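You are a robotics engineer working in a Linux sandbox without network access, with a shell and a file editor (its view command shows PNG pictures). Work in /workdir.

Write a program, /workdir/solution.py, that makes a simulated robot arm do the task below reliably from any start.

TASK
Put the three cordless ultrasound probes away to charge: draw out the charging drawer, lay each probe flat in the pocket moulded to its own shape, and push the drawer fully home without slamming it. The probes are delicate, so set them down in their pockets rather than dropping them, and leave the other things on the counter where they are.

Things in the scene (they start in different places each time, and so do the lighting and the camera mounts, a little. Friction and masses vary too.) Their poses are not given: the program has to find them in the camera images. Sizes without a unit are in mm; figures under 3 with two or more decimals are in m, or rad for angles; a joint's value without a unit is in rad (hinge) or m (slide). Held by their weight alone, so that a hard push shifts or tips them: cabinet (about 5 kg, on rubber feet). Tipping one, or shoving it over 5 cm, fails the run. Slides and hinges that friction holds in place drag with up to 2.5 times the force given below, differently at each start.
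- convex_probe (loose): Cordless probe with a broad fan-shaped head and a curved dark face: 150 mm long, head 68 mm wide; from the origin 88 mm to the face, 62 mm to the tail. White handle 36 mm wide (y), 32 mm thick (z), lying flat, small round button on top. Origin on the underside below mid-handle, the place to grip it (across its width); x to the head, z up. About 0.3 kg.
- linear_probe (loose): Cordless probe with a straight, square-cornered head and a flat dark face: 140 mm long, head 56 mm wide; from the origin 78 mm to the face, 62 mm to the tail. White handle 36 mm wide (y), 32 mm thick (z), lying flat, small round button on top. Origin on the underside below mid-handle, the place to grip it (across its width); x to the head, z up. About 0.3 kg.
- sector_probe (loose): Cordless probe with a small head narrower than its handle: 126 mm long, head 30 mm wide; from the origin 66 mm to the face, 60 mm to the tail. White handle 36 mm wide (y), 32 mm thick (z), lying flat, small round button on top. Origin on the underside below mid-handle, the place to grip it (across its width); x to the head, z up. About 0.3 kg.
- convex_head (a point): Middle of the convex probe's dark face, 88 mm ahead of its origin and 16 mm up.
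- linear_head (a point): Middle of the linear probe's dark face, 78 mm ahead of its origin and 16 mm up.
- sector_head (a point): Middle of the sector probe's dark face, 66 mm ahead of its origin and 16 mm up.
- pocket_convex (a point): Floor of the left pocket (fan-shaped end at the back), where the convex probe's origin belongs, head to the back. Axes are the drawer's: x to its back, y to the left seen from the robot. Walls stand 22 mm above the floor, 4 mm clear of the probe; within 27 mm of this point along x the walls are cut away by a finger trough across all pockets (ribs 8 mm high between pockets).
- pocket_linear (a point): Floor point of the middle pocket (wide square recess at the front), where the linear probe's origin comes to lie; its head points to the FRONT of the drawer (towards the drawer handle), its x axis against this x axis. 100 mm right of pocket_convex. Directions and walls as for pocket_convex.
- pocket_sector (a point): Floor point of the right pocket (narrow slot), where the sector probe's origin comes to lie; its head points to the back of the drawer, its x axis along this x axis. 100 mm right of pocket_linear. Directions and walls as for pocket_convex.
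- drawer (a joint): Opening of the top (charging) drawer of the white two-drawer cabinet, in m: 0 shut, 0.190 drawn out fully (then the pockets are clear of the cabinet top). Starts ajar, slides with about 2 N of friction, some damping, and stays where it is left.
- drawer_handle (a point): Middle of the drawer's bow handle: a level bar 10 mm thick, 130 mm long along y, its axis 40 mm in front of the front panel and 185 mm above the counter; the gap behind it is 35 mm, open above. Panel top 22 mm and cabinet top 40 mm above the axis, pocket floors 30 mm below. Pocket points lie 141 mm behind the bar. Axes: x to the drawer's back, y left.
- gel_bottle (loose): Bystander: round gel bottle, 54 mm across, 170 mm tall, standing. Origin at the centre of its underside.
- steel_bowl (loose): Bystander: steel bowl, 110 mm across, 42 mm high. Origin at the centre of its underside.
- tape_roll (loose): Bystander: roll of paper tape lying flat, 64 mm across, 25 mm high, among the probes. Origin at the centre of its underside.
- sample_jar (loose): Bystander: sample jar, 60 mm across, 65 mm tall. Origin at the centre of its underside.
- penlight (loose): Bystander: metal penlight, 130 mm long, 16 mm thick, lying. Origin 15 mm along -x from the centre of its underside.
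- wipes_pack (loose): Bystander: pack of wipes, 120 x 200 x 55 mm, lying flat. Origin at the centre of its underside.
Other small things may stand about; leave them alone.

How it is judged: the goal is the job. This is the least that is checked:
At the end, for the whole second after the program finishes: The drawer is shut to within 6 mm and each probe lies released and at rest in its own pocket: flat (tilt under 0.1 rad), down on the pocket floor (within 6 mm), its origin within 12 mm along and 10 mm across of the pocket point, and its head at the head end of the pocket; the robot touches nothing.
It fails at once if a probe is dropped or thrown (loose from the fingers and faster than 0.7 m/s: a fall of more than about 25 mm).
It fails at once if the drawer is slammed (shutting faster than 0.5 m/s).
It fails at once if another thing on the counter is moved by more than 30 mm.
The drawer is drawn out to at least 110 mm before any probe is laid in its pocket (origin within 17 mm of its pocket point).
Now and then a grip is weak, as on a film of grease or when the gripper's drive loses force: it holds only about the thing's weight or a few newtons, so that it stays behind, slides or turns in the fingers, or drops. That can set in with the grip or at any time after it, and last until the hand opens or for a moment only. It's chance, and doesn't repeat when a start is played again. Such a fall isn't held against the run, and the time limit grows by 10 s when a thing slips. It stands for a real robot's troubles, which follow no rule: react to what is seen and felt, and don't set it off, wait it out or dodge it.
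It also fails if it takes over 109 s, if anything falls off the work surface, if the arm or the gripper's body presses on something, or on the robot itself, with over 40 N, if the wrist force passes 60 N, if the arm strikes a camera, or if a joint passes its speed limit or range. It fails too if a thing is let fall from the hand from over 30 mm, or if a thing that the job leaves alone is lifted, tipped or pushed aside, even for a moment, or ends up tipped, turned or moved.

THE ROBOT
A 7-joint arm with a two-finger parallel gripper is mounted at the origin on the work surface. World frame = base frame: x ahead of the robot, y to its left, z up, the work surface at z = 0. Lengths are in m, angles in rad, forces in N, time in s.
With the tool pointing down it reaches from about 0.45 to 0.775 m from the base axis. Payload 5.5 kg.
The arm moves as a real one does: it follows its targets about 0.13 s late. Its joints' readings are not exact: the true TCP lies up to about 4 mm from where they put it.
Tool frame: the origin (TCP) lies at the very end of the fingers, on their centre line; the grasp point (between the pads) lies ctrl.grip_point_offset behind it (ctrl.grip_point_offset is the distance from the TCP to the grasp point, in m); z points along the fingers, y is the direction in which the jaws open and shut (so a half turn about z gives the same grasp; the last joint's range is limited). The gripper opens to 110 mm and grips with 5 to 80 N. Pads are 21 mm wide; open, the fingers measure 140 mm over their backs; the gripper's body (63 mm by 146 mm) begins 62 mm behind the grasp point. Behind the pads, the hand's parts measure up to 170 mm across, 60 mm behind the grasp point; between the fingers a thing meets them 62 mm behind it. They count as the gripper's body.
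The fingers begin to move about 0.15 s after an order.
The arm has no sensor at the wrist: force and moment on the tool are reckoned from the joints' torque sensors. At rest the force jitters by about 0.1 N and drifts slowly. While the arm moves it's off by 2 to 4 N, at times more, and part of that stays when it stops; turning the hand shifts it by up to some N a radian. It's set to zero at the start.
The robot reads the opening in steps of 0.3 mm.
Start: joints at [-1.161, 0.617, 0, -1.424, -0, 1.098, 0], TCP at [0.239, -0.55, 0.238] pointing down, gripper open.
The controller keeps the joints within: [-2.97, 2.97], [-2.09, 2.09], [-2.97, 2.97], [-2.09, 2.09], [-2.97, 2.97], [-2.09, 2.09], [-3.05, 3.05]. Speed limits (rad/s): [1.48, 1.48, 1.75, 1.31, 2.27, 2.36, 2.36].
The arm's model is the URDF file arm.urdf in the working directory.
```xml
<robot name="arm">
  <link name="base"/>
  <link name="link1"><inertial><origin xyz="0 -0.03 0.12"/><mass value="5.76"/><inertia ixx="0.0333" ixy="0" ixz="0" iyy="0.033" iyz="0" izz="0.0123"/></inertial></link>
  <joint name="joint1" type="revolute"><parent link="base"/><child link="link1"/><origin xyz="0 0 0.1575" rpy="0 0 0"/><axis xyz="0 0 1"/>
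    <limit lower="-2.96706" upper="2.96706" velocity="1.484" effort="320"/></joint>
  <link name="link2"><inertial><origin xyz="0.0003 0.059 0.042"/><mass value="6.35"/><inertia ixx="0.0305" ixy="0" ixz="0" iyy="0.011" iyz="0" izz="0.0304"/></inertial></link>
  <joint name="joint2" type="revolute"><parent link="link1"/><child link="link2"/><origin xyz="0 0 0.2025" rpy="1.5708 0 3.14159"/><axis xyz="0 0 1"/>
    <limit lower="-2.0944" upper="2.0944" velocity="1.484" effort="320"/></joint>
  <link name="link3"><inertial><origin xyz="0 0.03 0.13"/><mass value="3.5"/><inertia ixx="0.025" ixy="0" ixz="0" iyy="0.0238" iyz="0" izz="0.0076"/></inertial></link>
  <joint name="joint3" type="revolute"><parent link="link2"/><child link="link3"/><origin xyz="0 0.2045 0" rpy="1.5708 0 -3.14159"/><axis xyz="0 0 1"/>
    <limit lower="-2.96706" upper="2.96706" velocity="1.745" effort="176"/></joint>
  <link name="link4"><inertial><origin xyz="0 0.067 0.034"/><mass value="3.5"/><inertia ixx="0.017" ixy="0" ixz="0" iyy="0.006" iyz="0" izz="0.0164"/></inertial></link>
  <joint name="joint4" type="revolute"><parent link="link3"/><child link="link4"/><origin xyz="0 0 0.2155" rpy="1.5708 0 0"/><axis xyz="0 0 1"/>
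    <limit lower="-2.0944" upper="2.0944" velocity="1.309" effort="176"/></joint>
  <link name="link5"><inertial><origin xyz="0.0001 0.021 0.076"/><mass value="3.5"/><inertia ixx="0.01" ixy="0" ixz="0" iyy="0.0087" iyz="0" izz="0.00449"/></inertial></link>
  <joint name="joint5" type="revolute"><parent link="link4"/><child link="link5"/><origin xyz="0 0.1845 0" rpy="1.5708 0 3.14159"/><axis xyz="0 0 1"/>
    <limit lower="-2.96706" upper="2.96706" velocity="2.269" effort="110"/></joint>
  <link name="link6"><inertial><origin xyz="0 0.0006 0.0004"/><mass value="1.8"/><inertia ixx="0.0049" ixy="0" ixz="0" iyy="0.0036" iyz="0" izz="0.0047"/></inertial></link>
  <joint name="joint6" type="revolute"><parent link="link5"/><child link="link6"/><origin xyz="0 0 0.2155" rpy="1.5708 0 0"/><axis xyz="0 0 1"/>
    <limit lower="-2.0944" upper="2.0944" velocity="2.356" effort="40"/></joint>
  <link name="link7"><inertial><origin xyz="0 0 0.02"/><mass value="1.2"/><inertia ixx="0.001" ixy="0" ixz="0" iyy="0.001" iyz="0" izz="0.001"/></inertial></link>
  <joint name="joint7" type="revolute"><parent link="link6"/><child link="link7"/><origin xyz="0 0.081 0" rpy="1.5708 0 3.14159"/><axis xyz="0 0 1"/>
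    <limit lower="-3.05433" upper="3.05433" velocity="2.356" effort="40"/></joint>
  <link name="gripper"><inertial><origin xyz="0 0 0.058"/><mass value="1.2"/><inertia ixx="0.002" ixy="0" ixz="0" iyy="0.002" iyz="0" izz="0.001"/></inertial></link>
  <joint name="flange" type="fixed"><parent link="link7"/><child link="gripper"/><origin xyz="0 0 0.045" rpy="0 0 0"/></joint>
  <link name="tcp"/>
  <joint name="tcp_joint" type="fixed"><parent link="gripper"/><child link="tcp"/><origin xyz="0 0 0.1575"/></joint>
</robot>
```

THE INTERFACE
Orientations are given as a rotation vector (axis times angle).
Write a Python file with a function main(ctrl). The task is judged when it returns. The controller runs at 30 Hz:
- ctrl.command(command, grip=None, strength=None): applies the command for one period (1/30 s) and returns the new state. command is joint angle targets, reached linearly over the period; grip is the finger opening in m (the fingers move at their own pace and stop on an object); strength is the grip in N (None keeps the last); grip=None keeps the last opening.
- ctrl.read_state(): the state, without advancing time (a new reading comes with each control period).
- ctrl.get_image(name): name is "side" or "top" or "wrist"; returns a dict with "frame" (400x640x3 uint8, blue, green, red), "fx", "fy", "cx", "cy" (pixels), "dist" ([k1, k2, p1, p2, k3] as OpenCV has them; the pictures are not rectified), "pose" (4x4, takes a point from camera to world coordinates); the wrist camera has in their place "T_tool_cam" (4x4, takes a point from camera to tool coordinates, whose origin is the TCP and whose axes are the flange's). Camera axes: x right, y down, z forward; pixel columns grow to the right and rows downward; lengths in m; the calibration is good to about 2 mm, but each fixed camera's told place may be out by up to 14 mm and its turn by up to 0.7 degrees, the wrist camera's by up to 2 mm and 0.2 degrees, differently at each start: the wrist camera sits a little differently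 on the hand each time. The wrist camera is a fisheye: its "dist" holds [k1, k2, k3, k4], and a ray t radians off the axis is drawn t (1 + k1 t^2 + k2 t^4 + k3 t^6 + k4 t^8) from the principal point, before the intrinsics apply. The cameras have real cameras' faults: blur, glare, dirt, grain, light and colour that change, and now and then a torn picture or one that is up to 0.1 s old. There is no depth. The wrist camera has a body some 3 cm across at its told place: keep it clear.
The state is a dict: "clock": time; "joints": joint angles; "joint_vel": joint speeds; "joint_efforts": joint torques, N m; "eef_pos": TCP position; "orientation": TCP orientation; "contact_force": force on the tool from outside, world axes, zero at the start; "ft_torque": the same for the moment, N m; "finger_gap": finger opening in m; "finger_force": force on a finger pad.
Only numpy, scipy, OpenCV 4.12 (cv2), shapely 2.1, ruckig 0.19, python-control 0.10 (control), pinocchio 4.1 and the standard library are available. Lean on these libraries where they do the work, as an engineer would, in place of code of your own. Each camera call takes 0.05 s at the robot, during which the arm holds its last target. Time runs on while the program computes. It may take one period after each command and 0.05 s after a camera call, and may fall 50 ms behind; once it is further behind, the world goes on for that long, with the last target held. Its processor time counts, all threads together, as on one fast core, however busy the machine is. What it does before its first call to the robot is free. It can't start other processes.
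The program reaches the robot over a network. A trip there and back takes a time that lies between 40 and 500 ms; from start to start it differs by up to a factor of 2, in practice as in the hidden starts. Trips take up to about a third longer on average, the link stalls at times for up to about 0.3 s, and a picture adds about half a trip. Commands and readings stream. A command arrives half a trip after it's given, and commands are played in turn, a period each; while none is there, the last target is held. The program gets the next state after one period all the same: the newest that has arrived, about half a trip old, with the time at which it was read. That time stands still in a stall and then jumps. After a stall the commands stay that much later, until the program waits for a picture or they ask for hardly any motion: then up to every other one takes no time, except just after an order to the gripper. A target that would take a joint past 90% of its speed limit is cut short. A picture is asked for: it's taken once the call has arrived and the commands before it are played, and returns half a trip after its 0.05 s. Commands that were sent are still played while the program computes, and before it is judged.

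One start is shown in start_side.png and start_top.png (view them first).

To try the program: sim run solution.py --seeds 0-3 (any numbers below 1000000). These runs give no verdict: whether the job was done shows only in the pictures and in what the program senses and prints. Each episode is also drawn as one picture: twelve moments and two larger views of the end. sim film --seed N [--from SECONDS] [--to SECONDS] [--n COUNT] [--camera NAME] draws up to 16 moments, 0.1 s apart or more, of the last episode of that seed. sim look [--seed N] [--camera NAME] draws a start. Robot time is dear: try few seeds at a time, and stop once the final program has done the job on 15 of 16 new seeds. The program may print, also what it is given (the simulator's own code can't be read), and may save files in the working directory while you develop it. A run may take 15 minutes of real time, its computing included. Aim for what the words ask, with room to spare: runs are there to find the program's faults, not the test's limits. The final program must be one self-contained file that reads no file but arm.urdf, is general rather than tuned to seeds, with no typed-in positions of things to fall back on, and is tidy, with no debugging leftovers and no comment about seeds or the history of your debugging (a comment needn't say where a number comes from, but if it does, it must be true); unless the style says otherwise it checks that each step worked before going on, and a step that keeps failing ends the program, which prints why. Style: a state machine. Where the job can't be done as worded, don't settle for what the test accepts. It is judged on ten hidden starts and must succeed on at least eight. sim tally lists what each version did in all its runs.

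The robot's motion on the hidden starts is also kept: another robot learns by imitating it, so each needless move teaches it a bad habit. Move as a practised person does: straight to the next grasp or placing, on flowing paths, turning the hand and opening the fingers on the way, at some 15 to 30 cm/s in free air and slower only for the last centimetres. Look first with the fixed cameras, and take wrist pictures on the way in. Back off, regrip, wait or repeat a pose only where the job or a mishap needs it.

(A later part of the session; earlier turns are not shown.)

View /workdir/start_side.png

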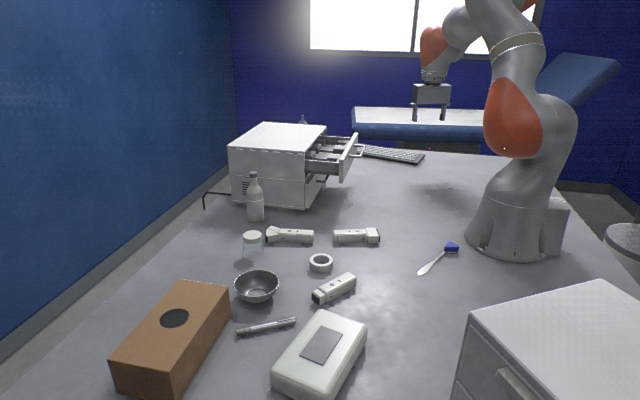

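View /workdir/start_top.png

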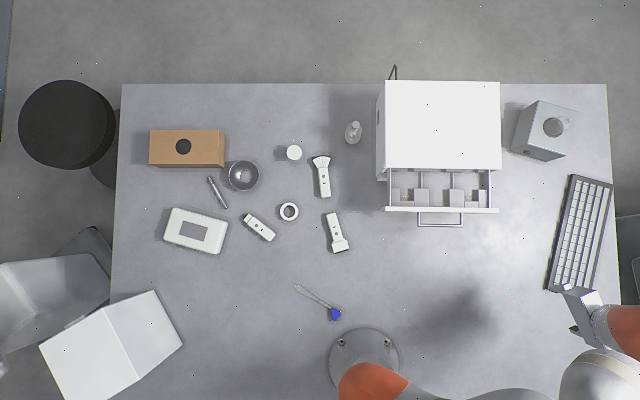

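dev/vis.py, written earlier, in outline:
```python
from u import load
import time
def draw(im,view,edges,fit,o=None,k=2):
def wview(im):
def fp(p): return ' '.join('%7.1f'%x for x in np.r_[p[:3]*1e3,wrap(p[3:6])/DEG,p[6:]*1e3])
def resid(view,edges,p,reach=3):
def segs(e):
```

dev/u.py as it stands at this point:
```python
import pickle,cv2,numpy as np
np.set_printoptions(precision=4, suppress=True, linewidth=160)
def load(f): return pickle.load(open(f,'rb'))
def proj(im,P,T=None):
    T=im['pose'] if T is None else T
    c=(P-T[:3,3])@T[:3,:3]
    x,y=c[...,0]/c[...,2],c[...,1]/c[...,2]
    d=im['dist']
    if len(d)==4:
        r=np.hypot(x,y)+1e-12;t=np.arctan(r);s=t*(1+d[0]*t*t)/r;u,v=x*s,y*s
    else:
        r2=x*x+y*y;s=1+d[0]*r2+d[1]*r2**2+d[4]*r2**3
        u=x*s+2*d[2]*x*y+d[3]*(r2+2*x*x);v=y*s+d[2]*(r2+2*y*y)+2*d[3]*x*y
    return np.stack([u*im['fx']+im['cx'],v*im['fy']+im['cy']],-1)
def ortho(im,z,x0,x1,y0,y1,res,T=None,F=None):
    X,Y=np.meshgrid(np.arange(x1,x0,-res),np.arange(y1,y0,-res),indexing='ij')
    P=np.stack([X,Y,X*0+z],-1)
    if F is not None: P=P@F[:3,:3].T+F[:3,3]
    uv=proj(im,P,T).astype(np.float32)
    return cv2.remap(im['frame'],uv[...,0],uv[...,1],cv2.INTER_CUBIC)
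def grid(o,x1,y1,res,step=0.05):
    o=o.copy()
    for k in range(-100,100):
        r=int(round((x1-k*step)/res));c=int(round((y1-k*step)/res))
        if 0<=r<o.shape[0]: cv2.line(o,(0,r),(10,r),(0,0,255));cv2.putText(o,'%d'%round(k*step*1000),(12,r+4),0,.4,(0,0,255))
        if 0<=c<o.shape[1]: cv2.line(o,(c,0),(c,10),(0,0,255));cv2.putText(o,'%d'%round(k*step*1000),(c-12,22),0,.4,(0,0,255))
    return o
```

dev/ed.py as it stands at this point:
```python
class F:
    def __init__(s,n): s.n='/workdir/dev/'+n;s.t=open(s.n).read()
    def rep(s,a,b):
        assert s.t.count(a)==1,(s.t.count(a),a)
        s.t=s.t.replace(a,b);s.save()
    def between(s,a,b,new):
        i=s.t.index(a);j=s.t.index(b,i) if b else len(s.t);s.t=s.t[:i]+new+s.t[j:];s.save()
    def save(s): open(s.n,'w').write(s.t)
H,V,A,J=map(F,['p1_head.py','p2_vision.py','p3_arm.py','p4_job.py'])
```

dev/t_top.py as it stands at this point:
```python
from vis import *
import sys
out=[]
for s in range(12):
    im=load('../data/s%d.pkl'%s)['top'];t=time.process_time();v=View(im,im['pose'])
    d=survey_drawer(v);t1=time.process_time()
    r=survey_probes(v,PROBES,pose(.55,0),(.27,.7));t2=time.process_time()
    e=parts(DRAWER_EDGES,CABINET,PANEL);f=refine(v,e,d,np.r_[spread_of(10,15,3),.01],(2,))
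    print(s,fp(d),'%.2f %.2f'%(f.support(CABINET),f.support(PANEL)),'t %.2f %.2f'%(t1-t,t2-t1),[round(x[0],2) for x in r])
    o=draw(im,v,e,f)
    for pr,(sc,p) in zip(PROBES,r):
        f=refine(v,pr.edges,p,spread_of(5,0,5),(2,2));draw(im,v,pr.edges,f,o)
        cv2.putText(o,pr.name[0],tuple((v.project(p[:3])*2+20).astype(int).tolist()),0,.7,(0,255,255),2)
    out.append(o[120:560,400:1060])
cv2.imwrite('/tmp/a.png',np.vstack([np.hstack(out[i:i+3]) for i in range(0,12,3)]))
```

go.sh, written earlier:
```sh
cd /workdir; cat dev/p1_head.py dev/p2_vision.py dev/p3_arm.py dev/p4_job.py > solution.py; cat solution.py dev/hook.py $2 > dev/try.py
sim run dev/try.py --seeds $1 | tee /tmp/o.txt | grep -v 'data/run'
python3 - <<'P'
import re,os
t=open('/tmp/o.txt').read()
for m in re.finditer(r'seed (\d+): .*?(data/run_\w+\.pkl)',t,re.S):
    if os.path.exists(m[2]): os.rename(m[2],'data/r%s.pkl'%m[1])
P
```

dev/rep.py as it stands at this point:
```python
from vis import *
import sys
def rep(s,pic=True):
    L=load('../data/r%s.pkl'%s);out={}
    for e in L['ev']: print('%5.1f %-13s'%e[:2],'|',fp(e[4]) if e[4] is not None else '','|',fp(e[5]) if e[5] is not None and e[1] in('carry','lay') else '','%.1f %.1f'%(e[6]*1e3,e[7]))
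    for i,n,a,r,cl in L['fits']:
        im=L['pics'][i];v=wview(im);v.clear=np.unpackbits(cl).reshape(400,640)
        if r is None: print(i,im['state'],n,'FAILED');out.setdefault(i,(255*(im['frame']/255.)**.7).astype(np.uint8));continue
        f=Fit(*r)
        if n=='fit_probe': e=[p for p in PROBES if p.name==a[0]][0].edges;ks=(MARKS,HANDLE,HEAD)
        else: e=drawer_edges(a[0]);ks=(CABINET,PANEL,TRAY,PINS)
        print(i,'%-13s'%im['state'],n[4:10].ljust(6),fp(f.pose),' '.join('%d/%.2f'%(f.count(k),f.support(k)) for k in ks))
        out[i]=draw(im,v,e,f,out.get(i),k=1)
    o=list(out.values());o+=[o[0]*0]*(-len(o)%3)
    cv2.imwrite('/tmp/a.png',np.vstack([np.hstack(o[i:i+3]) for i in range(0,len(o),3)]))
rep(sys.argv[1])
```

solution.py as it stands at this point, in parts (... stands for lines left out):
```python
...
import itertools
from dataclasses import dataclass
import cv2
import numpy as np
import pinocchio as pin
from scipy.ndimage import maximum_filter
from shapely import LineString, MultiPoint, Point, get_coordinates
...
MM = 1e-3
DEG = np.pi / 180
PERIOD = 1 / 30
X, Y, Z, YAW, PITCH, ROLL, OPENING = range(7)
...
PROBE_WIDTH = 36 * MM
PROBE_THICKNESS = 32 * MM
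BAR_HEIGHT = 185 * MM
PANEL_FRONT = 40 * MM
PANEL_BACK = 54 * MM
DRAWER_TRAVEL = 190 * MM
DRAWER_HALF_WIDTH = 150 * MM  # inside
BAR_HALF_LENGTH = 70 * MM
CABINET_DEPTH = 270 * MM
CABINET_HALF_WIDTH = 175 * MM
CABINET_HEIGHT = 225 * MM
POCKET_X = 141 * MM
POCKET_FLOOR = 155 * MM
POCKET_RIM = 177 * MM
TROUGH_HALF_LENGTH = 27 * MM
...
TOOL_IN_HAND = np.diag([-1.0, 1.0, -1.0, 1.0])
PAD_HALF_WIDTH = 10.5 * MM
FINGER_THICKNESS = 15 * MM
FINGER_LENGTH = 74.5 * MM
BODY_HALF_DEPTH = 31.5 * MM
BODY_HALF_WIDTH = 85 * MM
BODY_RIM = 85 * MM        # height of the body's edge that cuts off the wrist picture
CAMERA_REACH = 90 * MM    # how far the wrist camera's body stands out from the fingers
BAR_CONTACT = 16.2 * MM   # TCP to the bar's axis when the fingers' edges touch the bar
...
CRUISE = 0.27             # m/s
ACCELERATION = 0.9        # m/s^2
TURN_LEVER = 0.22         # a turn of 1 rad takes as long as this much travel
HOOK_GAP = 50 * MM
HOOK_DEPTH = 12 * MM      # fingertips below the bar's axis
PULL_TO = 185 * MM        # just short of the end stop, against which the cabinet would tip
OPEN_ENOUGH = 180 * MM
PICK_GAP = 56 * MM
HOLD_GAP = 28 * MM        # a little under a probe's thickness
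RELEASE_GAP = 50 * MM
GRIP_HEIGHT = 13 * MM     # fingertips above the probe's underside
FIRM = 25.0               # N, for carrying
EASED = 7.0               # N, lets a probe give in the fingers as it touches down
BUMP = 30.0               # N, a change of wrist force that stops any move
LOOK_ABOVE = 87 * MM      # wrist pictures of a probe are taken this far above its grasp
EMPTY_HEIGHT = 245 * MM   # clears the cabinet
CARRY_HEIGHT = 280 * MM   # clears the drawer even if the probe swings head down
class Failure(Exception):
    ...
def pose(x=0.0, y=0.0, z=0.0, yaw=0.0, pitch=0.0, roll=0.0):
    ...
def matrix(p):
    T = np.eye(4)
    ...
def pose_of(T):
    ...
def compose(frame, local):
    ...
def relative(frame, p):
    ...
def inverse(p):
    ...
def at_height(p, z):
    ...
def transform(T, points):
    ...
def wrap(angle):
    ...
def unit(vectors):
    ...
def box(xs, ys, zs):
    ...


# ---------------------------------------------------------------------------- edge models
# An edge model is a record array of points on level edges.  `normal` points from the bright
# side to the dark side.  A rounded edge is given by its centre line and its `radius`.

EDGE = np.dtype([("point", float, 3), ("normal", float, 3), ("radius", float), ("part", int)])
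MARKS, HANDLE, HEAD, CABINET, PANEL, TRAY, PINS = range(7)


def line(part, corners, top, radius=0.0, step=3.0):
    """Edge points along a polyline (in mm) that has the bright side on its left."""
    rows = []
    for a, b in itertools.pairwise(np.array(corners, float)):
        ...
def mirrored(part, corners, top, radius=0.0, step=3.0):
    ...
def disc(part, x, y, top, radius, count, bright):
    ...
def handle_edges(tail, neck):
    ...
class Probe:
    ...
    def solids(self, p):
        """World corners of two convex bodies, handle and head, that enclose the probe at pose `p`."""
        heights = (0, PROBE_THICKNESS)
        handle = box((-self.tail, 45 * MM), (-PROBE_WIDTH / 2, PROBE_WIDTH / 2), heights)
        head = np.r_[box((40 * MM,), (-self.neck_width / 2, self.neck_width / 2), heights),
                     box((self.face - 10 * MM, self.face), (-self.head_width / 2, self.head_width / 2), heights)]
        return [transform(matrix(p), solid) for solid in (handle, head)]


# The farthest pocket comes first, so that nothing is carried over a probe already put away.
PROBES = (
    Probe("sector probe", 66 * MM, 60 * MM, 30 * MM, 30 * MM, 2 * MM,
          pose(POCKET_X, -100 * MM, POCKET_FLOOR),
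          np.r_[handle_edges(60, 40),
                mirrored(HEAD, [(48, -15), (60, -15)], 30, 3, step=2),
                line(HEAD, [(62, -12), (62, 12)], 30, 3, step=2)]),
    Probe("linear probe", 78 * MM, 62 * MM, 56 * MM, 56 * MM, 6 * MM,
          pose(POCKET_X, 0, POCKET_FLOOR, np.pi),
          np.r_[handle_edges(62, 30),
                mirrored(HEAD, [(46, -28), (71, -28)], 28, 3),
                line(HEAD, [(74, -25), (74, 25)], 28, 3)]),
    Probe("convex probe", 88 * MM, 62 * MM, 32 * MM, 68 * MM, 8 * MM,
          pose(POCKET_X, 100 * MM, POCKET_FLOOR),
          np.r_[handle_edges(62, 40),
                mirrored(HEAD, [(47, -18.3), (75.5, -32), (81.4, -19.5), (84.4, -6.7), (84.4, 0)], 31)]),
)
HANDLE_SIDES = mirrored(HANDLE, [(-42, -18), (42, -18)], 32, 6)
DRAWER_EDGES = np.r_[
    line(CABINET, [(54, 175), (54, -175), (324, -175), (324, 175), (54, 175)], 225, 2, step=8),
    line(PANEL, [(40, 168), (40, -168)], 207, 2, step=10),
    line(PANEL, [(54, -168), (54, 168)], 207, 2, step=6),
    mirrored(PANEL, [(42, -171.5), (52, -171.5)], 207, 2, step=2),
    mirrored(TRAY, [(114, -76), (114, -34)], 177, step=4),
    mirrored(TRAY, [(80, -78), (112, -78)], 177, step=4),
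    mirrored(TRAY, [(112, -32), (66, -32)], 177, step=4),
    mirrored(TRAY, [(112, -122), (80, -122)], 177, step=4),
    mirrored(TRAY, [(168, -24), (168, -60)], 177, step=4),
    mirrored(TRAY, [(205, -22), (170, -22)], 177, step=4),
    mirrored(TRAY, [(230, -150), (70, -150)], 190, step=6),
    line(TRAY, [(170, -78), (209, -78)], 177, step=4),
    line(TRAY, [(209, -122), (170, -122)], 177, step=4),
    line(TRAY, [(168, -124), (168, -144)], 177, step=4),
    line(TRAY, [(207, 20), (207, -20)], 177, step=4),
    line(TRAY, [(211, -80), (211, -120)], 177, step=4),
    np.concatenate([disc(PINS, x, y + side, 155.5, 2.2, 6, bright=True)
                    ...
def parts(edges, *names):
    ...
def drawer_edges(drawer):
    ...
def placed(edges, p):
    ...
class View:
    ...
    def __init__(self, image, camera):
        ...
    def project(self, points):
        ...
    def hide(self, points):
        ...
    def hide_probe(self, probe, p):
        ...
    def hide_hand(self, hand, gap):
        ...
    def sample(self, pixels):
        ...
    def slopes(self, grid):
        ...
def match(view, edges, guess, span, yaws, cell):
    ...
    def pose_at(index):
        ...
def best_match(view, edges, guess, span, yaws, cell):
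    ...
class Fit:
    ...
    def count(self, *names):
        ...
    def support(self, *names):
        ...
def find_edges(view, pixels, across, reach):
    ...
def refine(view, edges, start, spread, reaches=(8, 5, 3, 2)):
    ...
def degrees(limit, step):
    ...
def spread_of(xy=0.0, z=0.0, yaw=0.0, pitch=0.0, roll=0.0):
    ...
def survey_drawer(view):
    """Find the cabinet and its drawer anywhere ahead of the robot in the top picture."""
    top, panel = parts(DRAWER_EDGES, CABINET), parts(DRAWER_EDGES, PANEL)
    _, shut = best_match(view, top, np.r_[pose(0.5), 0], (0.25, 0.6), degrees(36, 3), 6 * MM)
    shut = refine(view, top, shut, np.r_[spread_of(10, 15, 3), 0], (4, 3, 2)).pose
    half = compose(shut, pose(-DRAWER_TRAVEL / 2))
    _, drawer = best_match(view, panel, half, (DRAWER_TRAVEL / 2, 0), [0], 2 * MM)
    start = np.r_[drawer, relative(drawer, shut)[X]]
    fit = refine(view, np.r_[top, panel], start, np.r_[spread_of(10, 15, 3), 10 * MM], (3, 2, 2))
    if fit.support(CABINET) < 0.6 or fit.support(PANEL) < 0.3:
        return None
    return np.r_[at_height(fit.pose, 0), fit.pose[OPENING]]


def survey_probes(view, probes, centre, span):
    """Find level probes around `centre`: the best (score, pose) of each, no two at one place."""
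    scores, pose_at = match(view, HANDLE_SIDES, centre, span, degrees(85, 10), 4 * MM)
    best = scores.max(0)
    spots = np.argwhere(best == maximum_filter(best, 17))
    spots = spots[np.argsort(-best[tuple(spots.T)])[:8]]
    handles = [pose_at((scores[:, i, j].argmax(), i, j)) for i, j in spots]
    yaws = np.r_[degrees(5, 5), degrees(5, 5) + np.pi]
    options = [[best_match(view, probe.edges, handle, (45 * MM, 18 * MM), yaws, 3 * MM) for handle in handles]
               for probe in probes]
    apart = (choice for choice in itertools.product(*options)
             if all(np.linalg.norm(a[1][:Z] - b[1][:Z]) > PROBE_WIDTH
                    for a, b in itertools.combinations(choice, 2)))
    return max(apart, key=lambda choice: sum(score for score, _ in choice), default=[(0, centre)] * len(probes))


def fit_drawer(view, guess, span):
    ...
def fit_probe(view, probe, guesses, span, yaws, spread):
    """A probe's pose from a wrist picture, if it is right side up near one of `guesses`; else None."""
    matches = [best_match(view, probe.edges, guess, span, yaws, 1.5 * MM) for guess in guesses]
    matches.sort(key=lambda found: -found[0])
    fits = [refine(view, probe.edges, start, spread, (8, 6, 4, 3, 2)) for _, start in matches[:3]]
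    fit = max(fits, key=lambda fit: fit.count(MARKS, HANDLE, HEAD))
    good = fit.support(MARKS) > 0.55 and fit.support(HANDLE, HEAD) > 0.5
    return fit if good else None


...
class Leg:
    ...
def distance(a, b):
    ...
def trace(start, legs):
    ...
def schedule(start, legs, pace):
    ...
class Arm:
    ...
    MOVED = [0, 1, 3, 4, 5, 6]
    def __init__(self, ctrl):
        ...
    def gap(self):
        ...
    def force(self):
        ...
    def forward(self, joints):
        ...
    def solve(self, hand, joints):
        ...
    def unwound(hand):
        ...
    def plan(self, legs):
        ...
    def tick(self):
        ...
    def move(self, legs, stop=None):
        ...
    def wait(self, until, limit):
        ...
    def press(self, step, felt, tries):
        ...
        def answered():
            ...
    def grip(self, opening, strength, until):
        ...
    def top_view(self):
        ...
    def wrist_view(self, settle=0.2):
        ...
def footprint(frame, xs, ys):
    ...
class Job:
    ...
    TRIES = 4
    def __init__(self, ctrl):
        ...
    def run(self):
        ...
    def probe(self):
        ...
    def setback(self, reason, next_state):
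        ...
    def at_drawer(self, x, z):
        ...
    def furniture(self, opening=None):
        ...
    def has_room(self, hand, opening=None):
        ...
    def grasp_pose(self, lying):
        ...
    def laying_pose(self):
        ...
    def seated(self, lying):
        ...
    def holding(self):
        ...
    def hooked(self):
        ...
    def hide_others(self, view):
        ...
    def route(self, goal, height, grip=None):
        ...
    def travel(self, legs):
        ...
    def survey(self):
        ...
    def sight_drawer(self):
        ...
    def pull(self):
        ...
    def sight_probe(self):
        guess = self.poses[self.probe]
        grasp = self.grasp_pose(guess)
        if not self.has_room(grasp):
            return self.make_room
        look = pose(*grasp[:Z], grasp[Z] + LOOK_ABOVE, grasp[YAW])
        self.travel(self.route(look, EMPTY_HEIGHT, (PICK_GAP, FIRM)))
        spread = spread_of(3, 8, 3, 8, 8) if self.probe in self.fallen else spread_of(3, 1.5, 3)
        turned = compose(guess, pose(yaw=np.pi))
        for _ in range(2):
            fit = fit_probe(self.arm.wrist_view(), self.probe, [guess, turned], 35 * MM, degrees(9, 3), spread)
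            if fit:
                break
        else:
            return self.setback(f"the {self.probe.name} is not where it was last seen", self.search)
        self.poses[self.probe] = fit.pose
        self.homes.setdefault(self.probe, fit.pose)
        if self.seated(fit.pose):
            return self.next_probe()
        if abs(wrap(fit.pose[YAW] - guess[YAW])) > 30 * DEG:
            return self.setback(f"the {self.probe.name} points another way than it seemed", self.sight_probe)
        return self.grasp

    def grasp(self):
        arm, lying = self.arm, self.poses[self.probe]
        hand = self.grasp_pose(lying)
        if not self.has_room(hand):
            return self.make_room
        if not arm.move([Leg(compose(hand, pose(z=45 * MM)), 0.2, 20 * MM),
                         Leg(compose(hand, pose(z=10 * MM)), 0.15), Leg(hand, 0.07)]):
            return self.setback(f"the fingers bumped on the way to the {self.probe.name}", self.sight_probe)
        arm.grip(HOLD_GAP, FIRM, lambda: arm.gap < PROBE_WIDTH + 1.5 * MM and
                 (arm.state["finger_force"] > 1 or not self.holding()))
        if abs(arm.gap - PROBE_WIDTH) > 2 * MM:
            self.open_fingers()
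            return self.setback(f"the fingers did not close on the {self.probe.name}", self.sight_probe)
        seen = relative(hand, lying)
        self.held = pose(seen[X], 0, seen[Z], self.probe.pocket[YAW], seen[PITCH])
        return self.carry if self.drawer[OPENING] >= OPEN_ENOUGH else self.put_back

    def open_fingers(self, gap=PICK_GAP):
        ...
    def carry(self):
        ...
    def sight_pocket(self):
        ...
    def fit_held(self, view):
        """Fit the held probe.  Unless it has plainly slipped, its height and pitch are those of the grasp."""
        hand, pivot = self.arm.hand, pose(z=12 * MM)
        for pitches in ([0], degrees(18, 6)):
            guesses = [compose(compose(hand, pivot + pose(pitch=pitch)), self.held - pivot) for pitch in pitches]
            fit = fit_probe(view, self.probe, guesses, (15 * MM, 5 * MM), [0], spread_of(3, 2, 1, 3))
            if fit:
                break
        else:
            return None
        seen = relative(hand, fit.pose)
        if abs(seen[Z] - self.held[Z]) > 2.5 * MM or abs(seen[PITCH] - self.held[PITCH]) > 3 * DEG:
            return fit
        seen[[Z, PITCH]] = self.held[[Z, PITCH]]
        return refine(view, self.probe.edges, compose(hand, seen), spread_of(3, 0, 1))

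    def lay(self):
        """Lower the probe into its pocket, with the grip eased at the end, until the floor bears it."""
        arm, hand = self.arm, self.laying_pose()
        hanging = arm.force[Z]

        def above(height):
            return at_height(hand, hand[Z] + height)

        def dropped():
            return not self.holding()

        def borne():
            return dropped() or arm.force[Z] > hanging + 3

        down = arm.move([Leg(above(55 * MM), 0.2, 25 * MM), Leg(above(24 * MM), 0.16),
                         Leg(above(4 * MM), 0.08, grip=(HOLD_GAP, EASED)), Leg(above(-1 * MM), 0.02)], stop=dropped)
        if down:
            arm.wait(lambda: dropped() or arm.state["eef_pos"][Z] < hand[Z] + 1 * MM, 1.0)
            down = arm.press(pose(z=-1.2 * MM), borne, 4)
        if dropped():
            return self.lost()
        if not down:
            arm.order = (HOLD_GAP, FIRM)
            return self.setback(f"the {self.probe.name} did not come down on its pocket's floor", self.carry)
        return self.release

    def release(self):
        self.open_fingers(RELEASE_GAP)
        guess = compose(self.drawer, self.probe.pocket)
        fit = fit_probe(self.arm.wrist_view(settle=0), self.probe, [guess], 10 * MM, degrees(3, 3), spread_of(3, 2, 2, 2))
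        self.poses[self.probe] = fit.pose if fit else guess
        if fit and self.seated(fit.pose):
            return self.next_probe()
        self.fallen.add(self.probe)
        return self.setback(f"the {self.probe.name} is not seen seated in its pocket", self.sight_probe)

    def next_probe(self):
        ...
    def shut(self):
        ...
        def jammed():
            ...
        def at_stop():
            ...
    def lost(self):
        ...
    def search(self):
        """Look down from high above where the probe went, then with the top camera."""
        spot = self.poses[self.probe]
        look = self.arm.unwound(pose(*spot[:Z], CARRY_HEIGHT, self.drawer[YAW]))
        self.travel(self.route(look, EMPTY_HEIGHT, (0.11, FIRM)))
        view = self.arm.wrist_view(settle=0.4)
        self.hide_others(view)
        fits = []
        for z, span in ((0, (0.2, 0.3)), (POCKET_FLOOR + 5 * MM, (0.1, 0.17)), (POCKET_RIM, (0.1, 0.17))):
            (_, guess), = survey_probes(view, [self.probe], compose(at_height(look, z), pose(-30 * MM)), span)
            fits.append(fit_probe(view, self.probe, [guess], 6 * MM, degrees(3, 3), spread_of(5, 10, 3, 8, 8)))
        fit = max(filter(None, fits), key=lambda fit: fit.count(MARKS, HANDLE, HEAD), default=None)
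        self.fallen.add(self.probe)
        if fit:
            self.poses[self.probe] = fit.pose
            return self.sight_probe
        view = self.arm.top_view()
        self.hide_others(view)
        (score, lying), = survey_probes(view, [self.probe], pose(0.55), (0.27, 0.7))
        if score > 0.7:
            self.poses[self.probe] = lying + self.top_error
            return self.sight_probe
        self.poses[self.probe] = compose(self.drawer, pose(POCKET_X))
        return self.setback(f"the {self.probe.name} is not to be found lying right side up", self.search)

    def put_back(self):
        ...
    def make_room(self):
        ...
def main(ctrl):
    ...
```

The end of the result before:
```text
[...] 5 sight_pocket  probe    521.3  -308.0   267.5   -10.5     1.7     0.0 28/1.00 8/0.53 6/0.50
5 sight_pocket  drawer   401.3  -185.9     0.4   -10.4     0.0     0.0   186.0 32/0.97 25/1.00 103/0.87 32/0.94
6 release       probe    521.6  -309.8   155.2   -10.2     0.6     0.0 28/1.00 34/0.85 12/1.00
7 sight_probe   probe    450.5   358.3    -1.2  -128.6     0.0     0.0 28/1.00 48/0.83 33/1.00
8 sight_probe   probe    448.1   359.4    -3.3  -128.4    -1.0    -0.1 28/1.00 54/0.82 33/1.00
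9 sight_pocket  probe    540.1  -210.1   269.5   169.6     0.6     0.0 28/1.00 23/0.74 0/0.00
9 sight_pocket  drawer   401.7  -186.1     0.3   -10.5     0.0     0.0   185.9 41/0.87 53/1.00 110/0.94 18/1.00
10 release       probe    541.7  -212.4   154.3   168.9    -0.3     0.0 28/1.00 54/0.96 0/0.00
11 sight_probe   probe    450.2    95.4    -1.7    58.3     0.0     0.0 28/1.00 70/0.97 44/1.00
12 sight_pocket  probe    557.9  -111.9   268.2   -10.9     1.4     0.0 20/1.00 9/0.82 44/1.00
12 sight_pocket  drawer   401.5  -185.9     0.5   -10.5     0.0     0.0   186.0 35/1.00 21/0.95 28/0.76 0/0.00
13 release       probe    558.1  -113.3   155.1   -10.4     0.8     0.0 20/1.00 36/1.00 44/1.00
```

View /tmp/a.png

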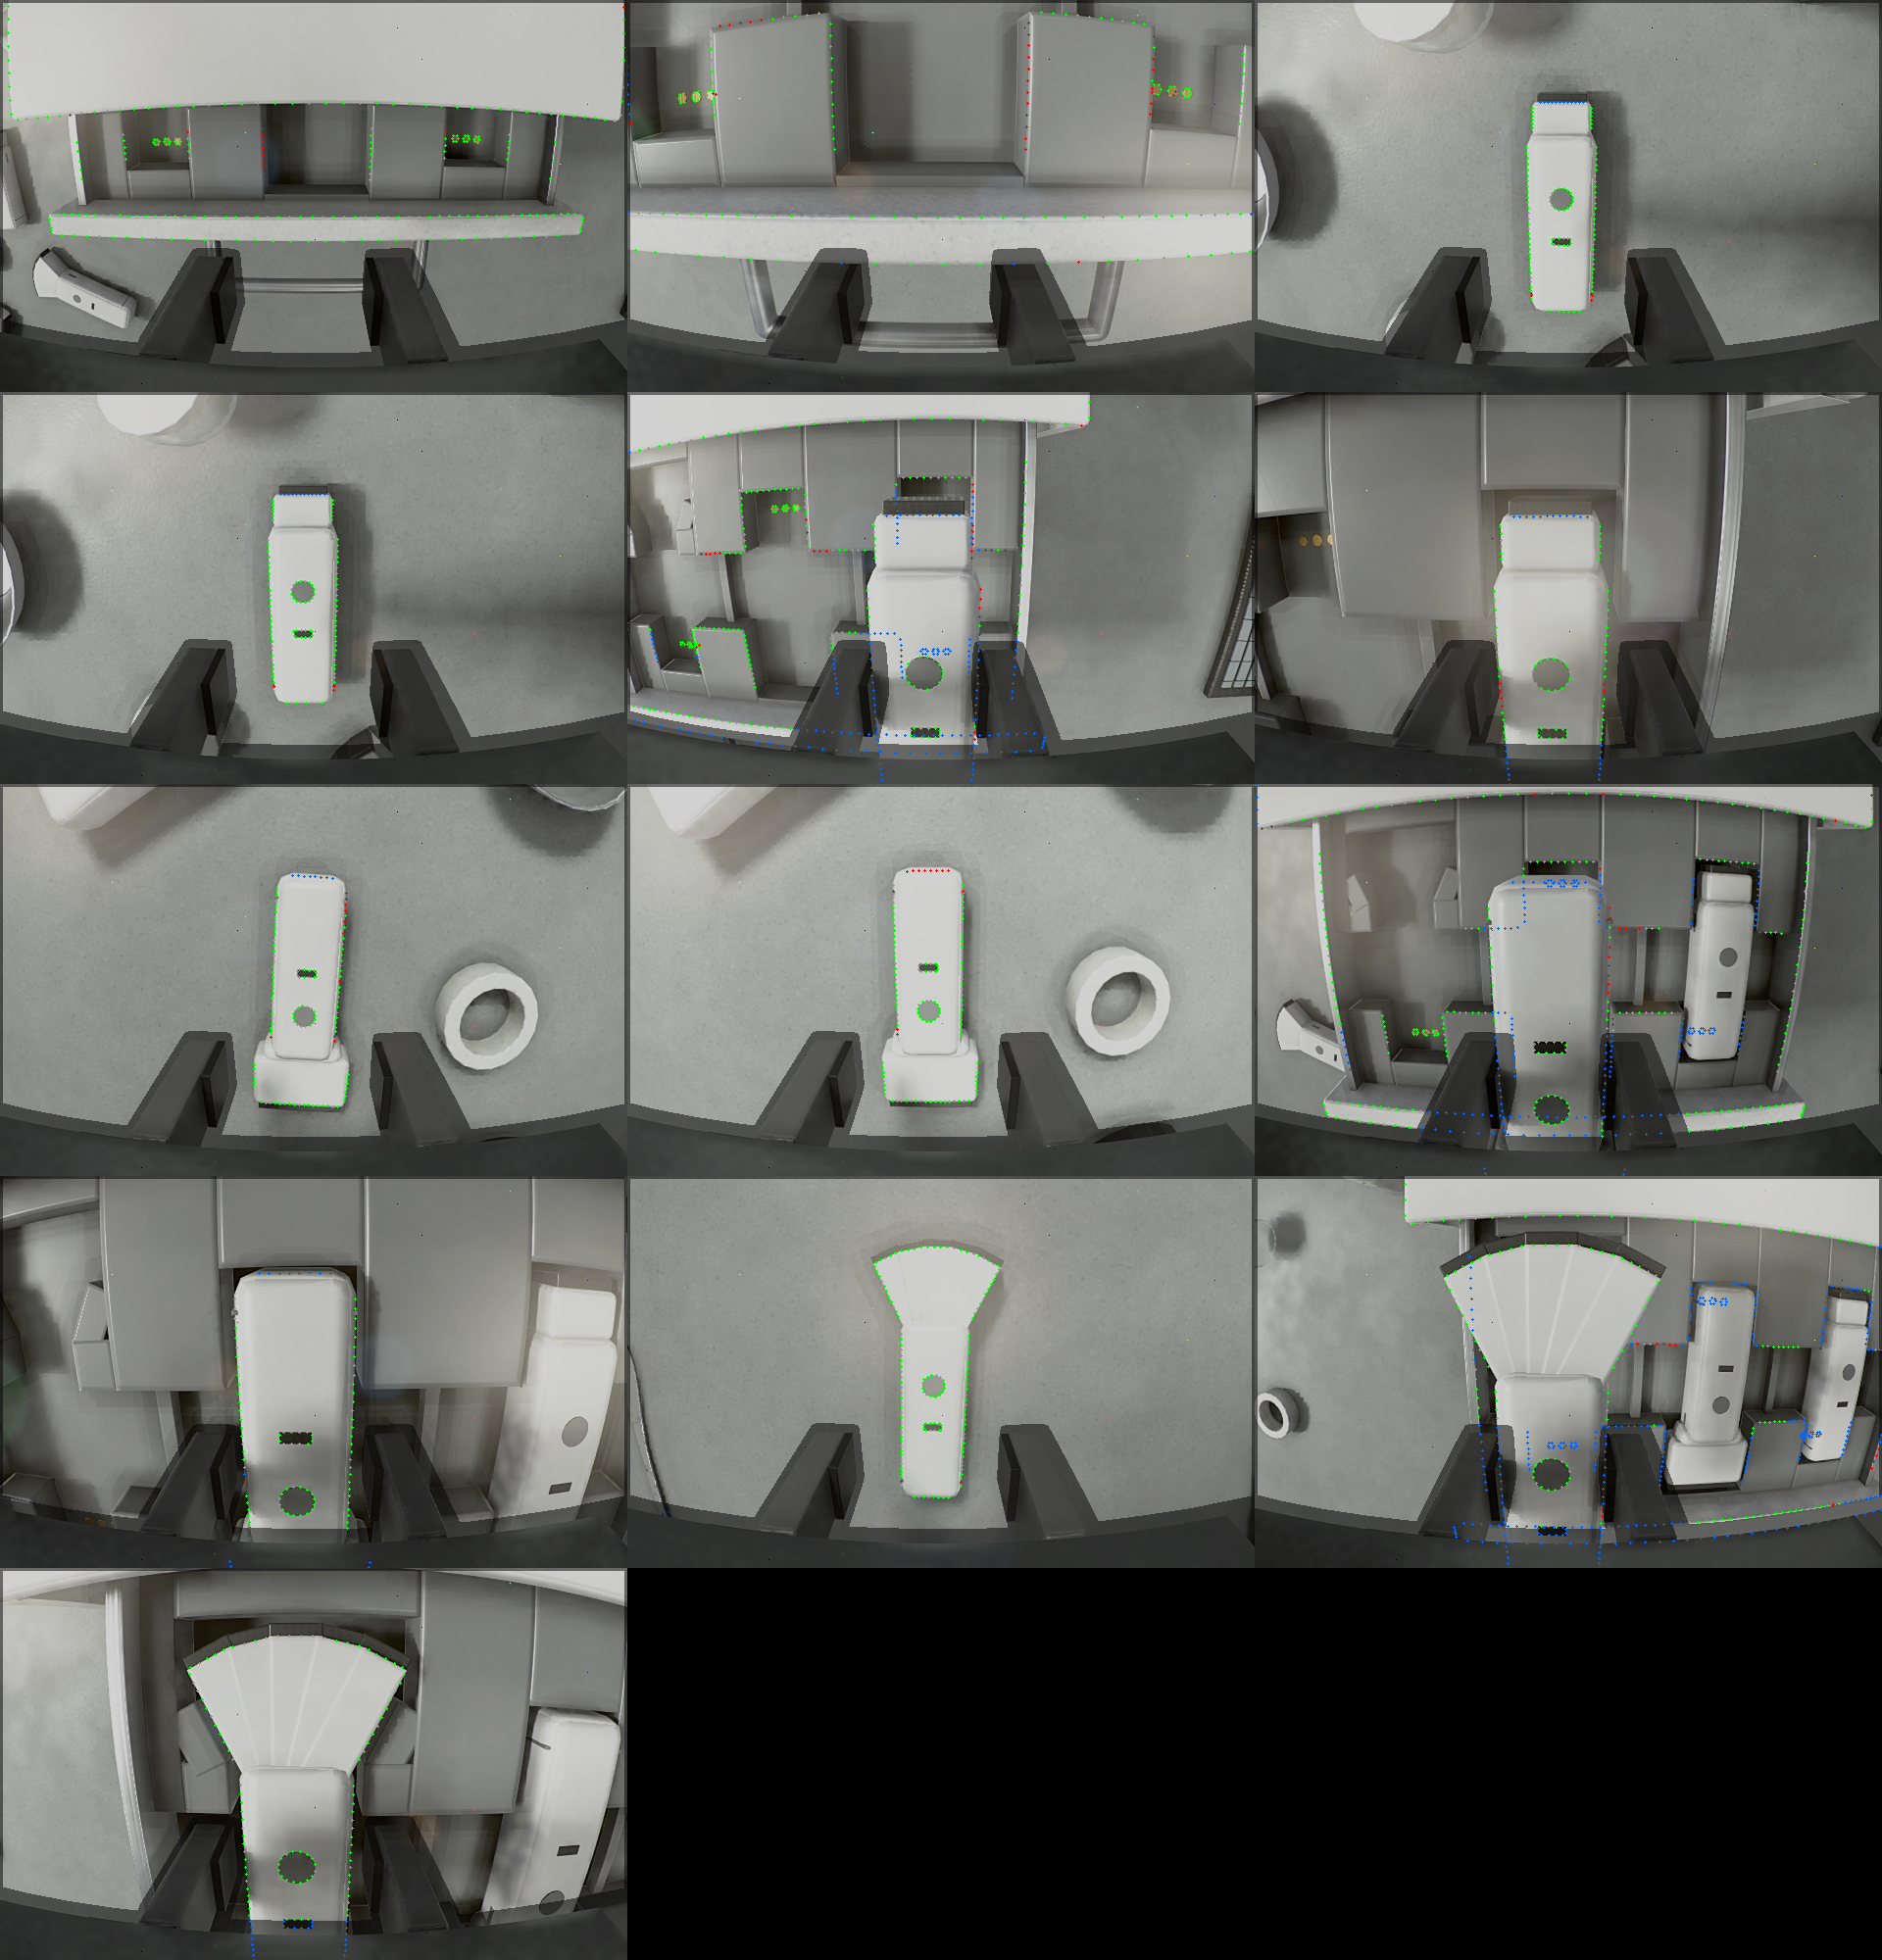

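```bash
cd /workdir/dev; python3 - <<'E'
from vis import *
import glob
for s in (0,1,2,3,4,5,6,9,11):
    L=load('../data/r%d.pkl'%s);ev=L['ev'];lg=L['log'];o=[]
    for e,n in zip(ev,ev[1:]):
        if e[1]=='carry': zg=lg[e[2]-1][0][2]
        if e[1]=='lay':
            seg=lg[e[2]:n[2]+6];F=np.array([x[1]['contact_force'] for x in seg]);z=np.array([x[1]['eef_pos'][2] for x in seg])
            k=np.flatnonzero((F[:,2]-F[0,2]>2.5)&(z<.19));o.append('%.1f'%((z[k[0]]-zg-.155)*1e3))
    print(s,'touch - kinematic',o,'drawer z %.1f'%(ev[-1][4][2]*1e3),'probe z',['%.1f'%(r[0][2]*1e3) for i,n,a,r,c in L['fits'] if L['pics'][i]['state']=='sight_probe'])
# identity margins, top
for s in range(12):
    im=load('../data/s%d.pkl'%s)['top'];v=View(im,im['pose']);r=survey_probes(v,PROBES,pose(.55,0),(.27,.7))
    M=np.array([[[best_match(v,p.edges,h,(.045,.018),degrees(5,5)+f,.003)[0] for f in(0,np.pi)] for _,h in r] for p in PROBES])
    tot=sorted(sum(M[i,q[i]].max() for i in range(3)) for q in itertools.permutations(range(3)))
    print(s,'assignment margin %.2f'%(tot[-1]-tot[-2]),'flip margins',[round(M[i,i,0]-M[i,i,1],2) for i in range(3)])
L=load('../data/r2.pkl')
for i,n,a,r,c in L['fits']:
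    if L['pics'][i]['state']=='sight_probe':
        v=wview(L['pics'][i]);print(a[0],end=': ')
        for p in PROBES:
            f=refine(v,p.edges,r[0],spread_of(3,1.5,3));print([round(float(f.support(k)),2) for k in(MARKS,HANDLE,HEAD)],end=' ')
        print()
E
```

```text
0 touch - kinematic ['0.2', '-0.1', '0.7'] drawer z 0.9 probe z ['1.2', '1.3', '0.6']
1 touch - kinematic ['0.3', '0.2', '2.4'] drawer z 0.9 probe z ['-1.5', '-0.4', '-1.4']
2 touch - kinematic ['0.6', '0.8', '0.7'] drawer z 0.5 probe z ['0.2', '-0.1', '-1.2', '-3.3', '-1.7']
3 touch - kinematic ['1.1', '3.3', '0.4'] drawer z 1.6 probe z ['-0.8', '-0.9', '-0.1', '0.4']
4 touch - kinematic ['-0.0', '0.7', '0.6'] drawer z -0.8 probe z ['-1.1', '-1.9', '-1.8']
5 touch - kinematic ['0.0', '1.0', '0.1'] drawer z -0.3 probe z ['-1.2', '-1.8', '-1.4']
6 touch - kinematic ['1.2', '0.9', '0.4'] drawer z 1.5 probe z ['-0.4', '-3.5', '-1.7', '0.8']
9 touch - kinematic ['0.5', '0.2', '0.7'] drawer z 1.0 probe z ['-0.4', '0.0', '-0.5']
11 touch - kinematic ['0.3', '-0.1', '1.0'] drawer z -0.1 probe z ['-0.9', '-0.4', '-1.7']
0 assignment margin 0.15 flip margins [np.float64(0.02), np.float64(0.33), np.float64(0.32)]
1 assignment margin 0.23 flip margins [np.float64(0.02), np.float64(0.39), np.float64(0.35)]
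2 assignment margin 0.20 flip margins [np.float64(0.01), np.float64(0.39), np.float64(0.3)]
3 assignment margin 0.19 flip margins [np.float64(0.03), np.float64(0.41), np.float64(0.31)]
4 assignment margin 0.20 flip margins [np.float64(0.02), np.float64(0.42), np.float64(0.36)]
5 assignment margin 0.25 flip margins [np.float64(0.02), np.float64(0.42), np.float64(0.32)]
6 assignment margin 0.25 flip margins [np.float64(0.02), np.float64(0.45), np.float64(0.34)]
7 assignment margin 0.18 flip margins [np.float64(0.02), np.float64(0.3), np.float64(0.3)]
8 assignment margin 0.23 flip margins [np.float64(0.02), np.float64(0.47), np.float64(0.31)]
9 assignment margin 0.27 flip margins [np.float64(0.01), np.float64(0.4), np.float64(0.35)]
10 assignment margin 0.21 flip margins [np.float64(0.01), np.float64(0.4), np.float64(0.34)]
11 assignment margin 0.18 flip margins [np.float64(0.01), np.float64(0.46), np.float64(0.32)]
sector probe: [1.0, 0.96, 1.0] [1.0, 0.8, 0.06] [1.0, 0.82, 0.02] 
sector probe: [1.0, 0.96, 1.0] [1.0, 0.83, 0.0] [1.0, 0.83, 0.05] 
linear probe: [1.0, 0.85, 0.0] [1.0, 0.88, 1.0] [1.0, 0.83, 0.0] 
linear probe: [1.0, 0.77, 0.0] [1.0, 0.82, 1.0] [1.0, 0.74, 0.0] 
convex probe: [1.0, 0.87, 0.0] [1.0, 0.98, 0.12] [1.0, 0.97, 1.0]
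```

```bash
cd /workdir/dev; python3 - <<'E'
from vis import *
ims=[load('../data/s%d.pkl'%s)['top'] for s in range(12)]+[load('../data/r%d.pkl'%s)['pics'][0] for s in (0,1,2,3,4,5,6,9,11)]
o=[]
for im in ims:
    v=View(im,im['pose']);r=survey_probes(v,PROBES,pose(.55,0),(.27,.7));p=PROBES[0];h=r[0][1]
    res=[]
    for f in (0,np.pi):
        g=best_match(v,p.edges,h,(.01,.006),degrees(5,5)+f,.003)[1]
        g=refine(v,parts(p.edges,MARKS),g,spread_of(3),(2,2)).pose
        def b(xs,ys): return v.sample(v.project(transform(matrix(g),box(np.array(xs)*MM,np.array(ys)*MM,(.032,))))[None])[0].mean()
        w=b([0,-25,25],[-6,0,6])
        res.append('%5.2f %5.2f'%((b([-17,-7],[-2,2])-b([7,17],[-2,2]))/w,(b([-48,-44],[-13,13])-b([44,48],[-13,13]))/w))
        if f==0:
            from u import ortho
            o.append(ortho(im,.032,-.08,.08,-.03,.03,.0007,F=matrix(g))[:228,:85])
    print(' | '.join(res))
cv2.imwrite('/tmp/a.png',np.hstack(o))
E
```

View /tmp/a.png

```text
 0.16  0.17 | -0.13 -0.16
 0.12  0.20 | -0.10 -0.20
 0.17  0.18 | -0.16 -0.16
 0.12  0.10 | -0.11 -0.11
 0.16  0.22 | -0.13 -0.22
 0.17  0.13 | -0.14 -0.12
 0.18  0.23 | -0.15 -0.20
 0.15  0.15 | -0.13 -0.13
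 0.12  0.16 | -0.11 -0.15
 0.07  0.13 | -0.05 -0.13
 0.16  0.16 | -0.11 -0.14
 0.10  0.05 | -0.08 -0.03
 0.16  0.17 | -0.13 -0.16
 0.12  0.20 | -0.10 -0.20
 0.17  0.18 | -0.16 -0.16
 0.12  0.10 | -0.11 -0.11
 0.16  0.22 | -0.13 -0.22
 0.17  0.13 | -0.14 -0.12
 0.18  0.23 | -0.15 -0.20
 0.07  0.13 | -0.05 -0.13
 0.10  0.05 | -0.08 -0.03
```

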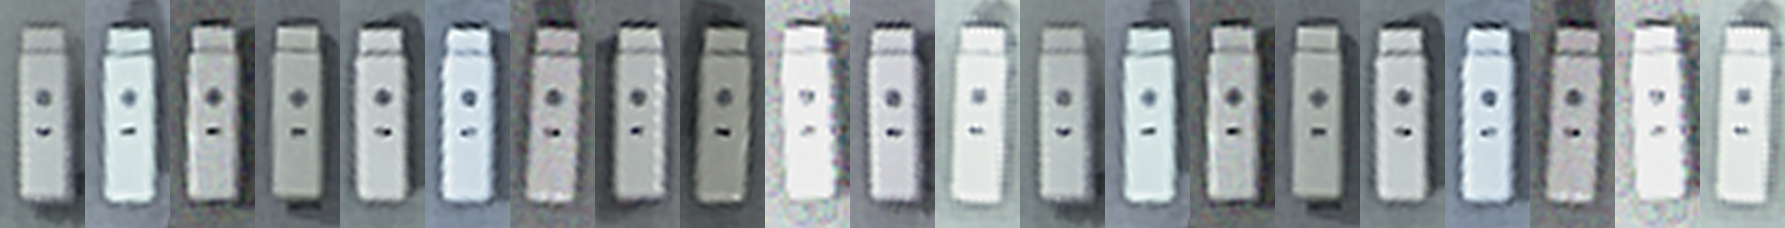

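```bash
cd /workdir/dev; python3 - <<'E'
from ed import *
V.rep("MARKS, HANDLE, HEAD, CABINET, PANEL, TRAY, PINS = range(7)","MARKS, HANDLE, HEAD, FACE, CABINET, PANEL, TRAY, PINS = range(8)")
V.rep("line(HEAD, [(62, -12)","line(FACE, [(62, -12)")
V.rep("line(HEAD, [(74, -25)","line(FACE, [(74, -25)")
V.rep("mirrored(HEAD, [(47, -18.3), (75.5, -32), (81.4, -19.5), (84.4, -6.7), (84.4, 0)], 31)]","mirrored(HEAD, [(47, -18.3), (75.5, -32)], 31),\n                mirrored(FACE, [(75.5, -32), (81.4, -19.5), (84.4, -6.7), (84.4, 0)], 31)]")
V.rep("def survey_probes(",'''def right_way_round(view, probe, lying):
    """Settle which end is the head: towards it the wide button is darker than the thin slot behind."""
    def merit(found):
        score, p = found
        spots = box(np.array([-17, -7, 7, 17]) * MM, (-2 * MM, 2 * MM), (PROBE_THICKNESS,))
        slot, button = view.sample(view.project(transform(matrix(p), spots)).reshape(2, 4, 2))[0].mean(1)
        return score + (slot - button) / (slot + 1)

    return max((best_match(view, probe.edges, lying, 15 * MM, turn + degrees(4, 2), 2 * MM)
                for turn in (0, np.pi)), key=merit)


def survey_probes(''')
V.rep("    return max(apart, key=lambda choice: sum(score for score, _ in choice), default=[(0, centre)] * len(probes))",
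'''    found = max(apart, key=lambda choice: sum(score for score, _ in choice), default=[(0, centre)] * len(probes))
    return [right_way_round(view, probe, lying) for probe, (_, lying) in zip(probes, found)]''')
V.between("    fit = max(fits, key=",None,'''    fit = max(fits, key=lambda fit: fit.found.sum())
    good = fit.support(MARKS) > 0.55 and fit.support(MARKS) + fit.support(HANDLE, HEAD, FACE) > 1.15
    return fit if good else None


def snapped(view, probe, fit, frame, expected, slack):
    """Refit with the height and tilt of `expected` (in `frame`), if the fit is within `slack` of them."""
    seen = relative(frame, fit.pose)
    held = [Z, PITCH, ROLL]
    if np.any(np.abs(seen - expected)[held] > slack[held]):
        return fit
    seen[held] = expected[held]
    return refine(view, probe.edges, compose(frame, seen), spread_of(3, 0, 1))


''')
J.between("            if fit:\n                break\n        else:\n            return None","    def lay(",'''            if fit:
                return snapped(view, self.probe, fit, hand, self.held, spread_of(0, 3, 0, 3.5, 3.5))
        return None

''')
J.between('        spread = spread_of(3, 8, 3, 8, 8) if','        self.poses[self.probe] = fit.pose\n        self.homes','''        fit = self.fit_lying(guess) or self.fit_lying(guess)
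        if fit is None:
            return self.setback(f"the {self.probe.name} is not where it was last seen", self.search)
''')
J.rep("    def grasp(self):",'''    def fit_lying(self, guess):
        view = self.arm.wrist_view()
        spread = spread_of(3, 8, 3, 8, 8) if self.probe in self.fallen else spread_of(3, 1.5, 3)
        fit = fit_probe(view, self.probe, [guess, compose(guess, pose(yaw=np.pi))], 35 * MM, degrees(9, 3), spread)
        if fit is None or fit.support(HEAD, FACE) < 0.3:
            return None
        return snapped(view, self.probe, fit, self.drawer, pose(), spread_of(0, 6, 0, 4, 6))

    def grasp(self):''')
J.rep("key=lambda fit: fit.count(MARKS, HANDLE, HEAD), default","key=lambda fit: fit.found.sum(), default")
J.rep("Leg(above(-1 * MM), 0.02)","Leg(above(-0.5 * MM), 0.02)")
J.rep("hand[Z] + 1 * MM, 1.0)","hand[Z] + 2 * MM, 1.0)")
E
sed -i 's/ks=(MARKS,HANDLE,HEAD)/ks=(MARKS,HANDLE,HEAD,FACE)/' rep.py
cat > drop.py <<'E'
# dev fault: open the fingers for a moment when the carried probe crosses a given y
_cmd=_C.command;_D=dict(n=0,done=set())
_Y={'sector probe':-.25,'linear probe':.16,'convex probe':.0}
def _command(s,q,**k):
    if _L['ev'][-1][1]=='carry' and _J.probe.name not in _D['done'] and _J.arm.hand[2]>.1 and relative(_J.drawer,_J.arm.hand)[1]-.2<_Y[_J.probe.name]:
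        _D['done'].add(_J.probe.name);_D['n']=8;k=dict(grip=.039,strength=25);print('FAULT',_fp(_J.arm.hand))
    elif _D['n']:
        _D['n']-=1
        if _D['n']==0 and k['grip'] is None: k=dict(grip=HOLD_GAP,strength=25)
    return _cmd(s,q,**k)
_C.command=_command
E
python3 t_top.py | cut -c80-; bash go.sh 7 dev/drop.py
```

```text
 [0.96, 0.96, 0.97]
 [0.94, 0.97, 0.97]
 [0.95, 0.96, 0.96]
 [0.96, 0.97, 0.97]
 [0.96, 0.95, 0.95]
 [0.96, 0.97, 0.92]
 [0.94, 0.96, 0.94]
 [0.95, 0.97, 0.96]
 [0.97, 0.96, 0.94]
 [0.82, 0.92, 0.93]
5 [0.96, 0.97, 0.96]
5 [0.95, 0.94, 0.94]
seed 7: ran (22.34 s, 2.2 s of it while the program computed)
  peaks (forces smoothed over 0.04 s; joint_speed as a share of its limit): {'wrist_N': 6.92, 'joint_speed': 0.49}
  printed:
    FAULT 529.7 -249.6 280.0 -3.3 0.0 0.0
    14.6 s: the sector probe slipped out of the fingers
    15.4 s: the sector probe is not to be found lying right side up
    17.5 s: the sector probe is not to be found lying right side up
    18.9 s: the sector probe is not to be found lying right side up
    Stopped: the sector probe is not to be found lying right side up, 4 times
seed 7 drawn, picture: /workdir/pics/film_27_7.png
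1 run
```

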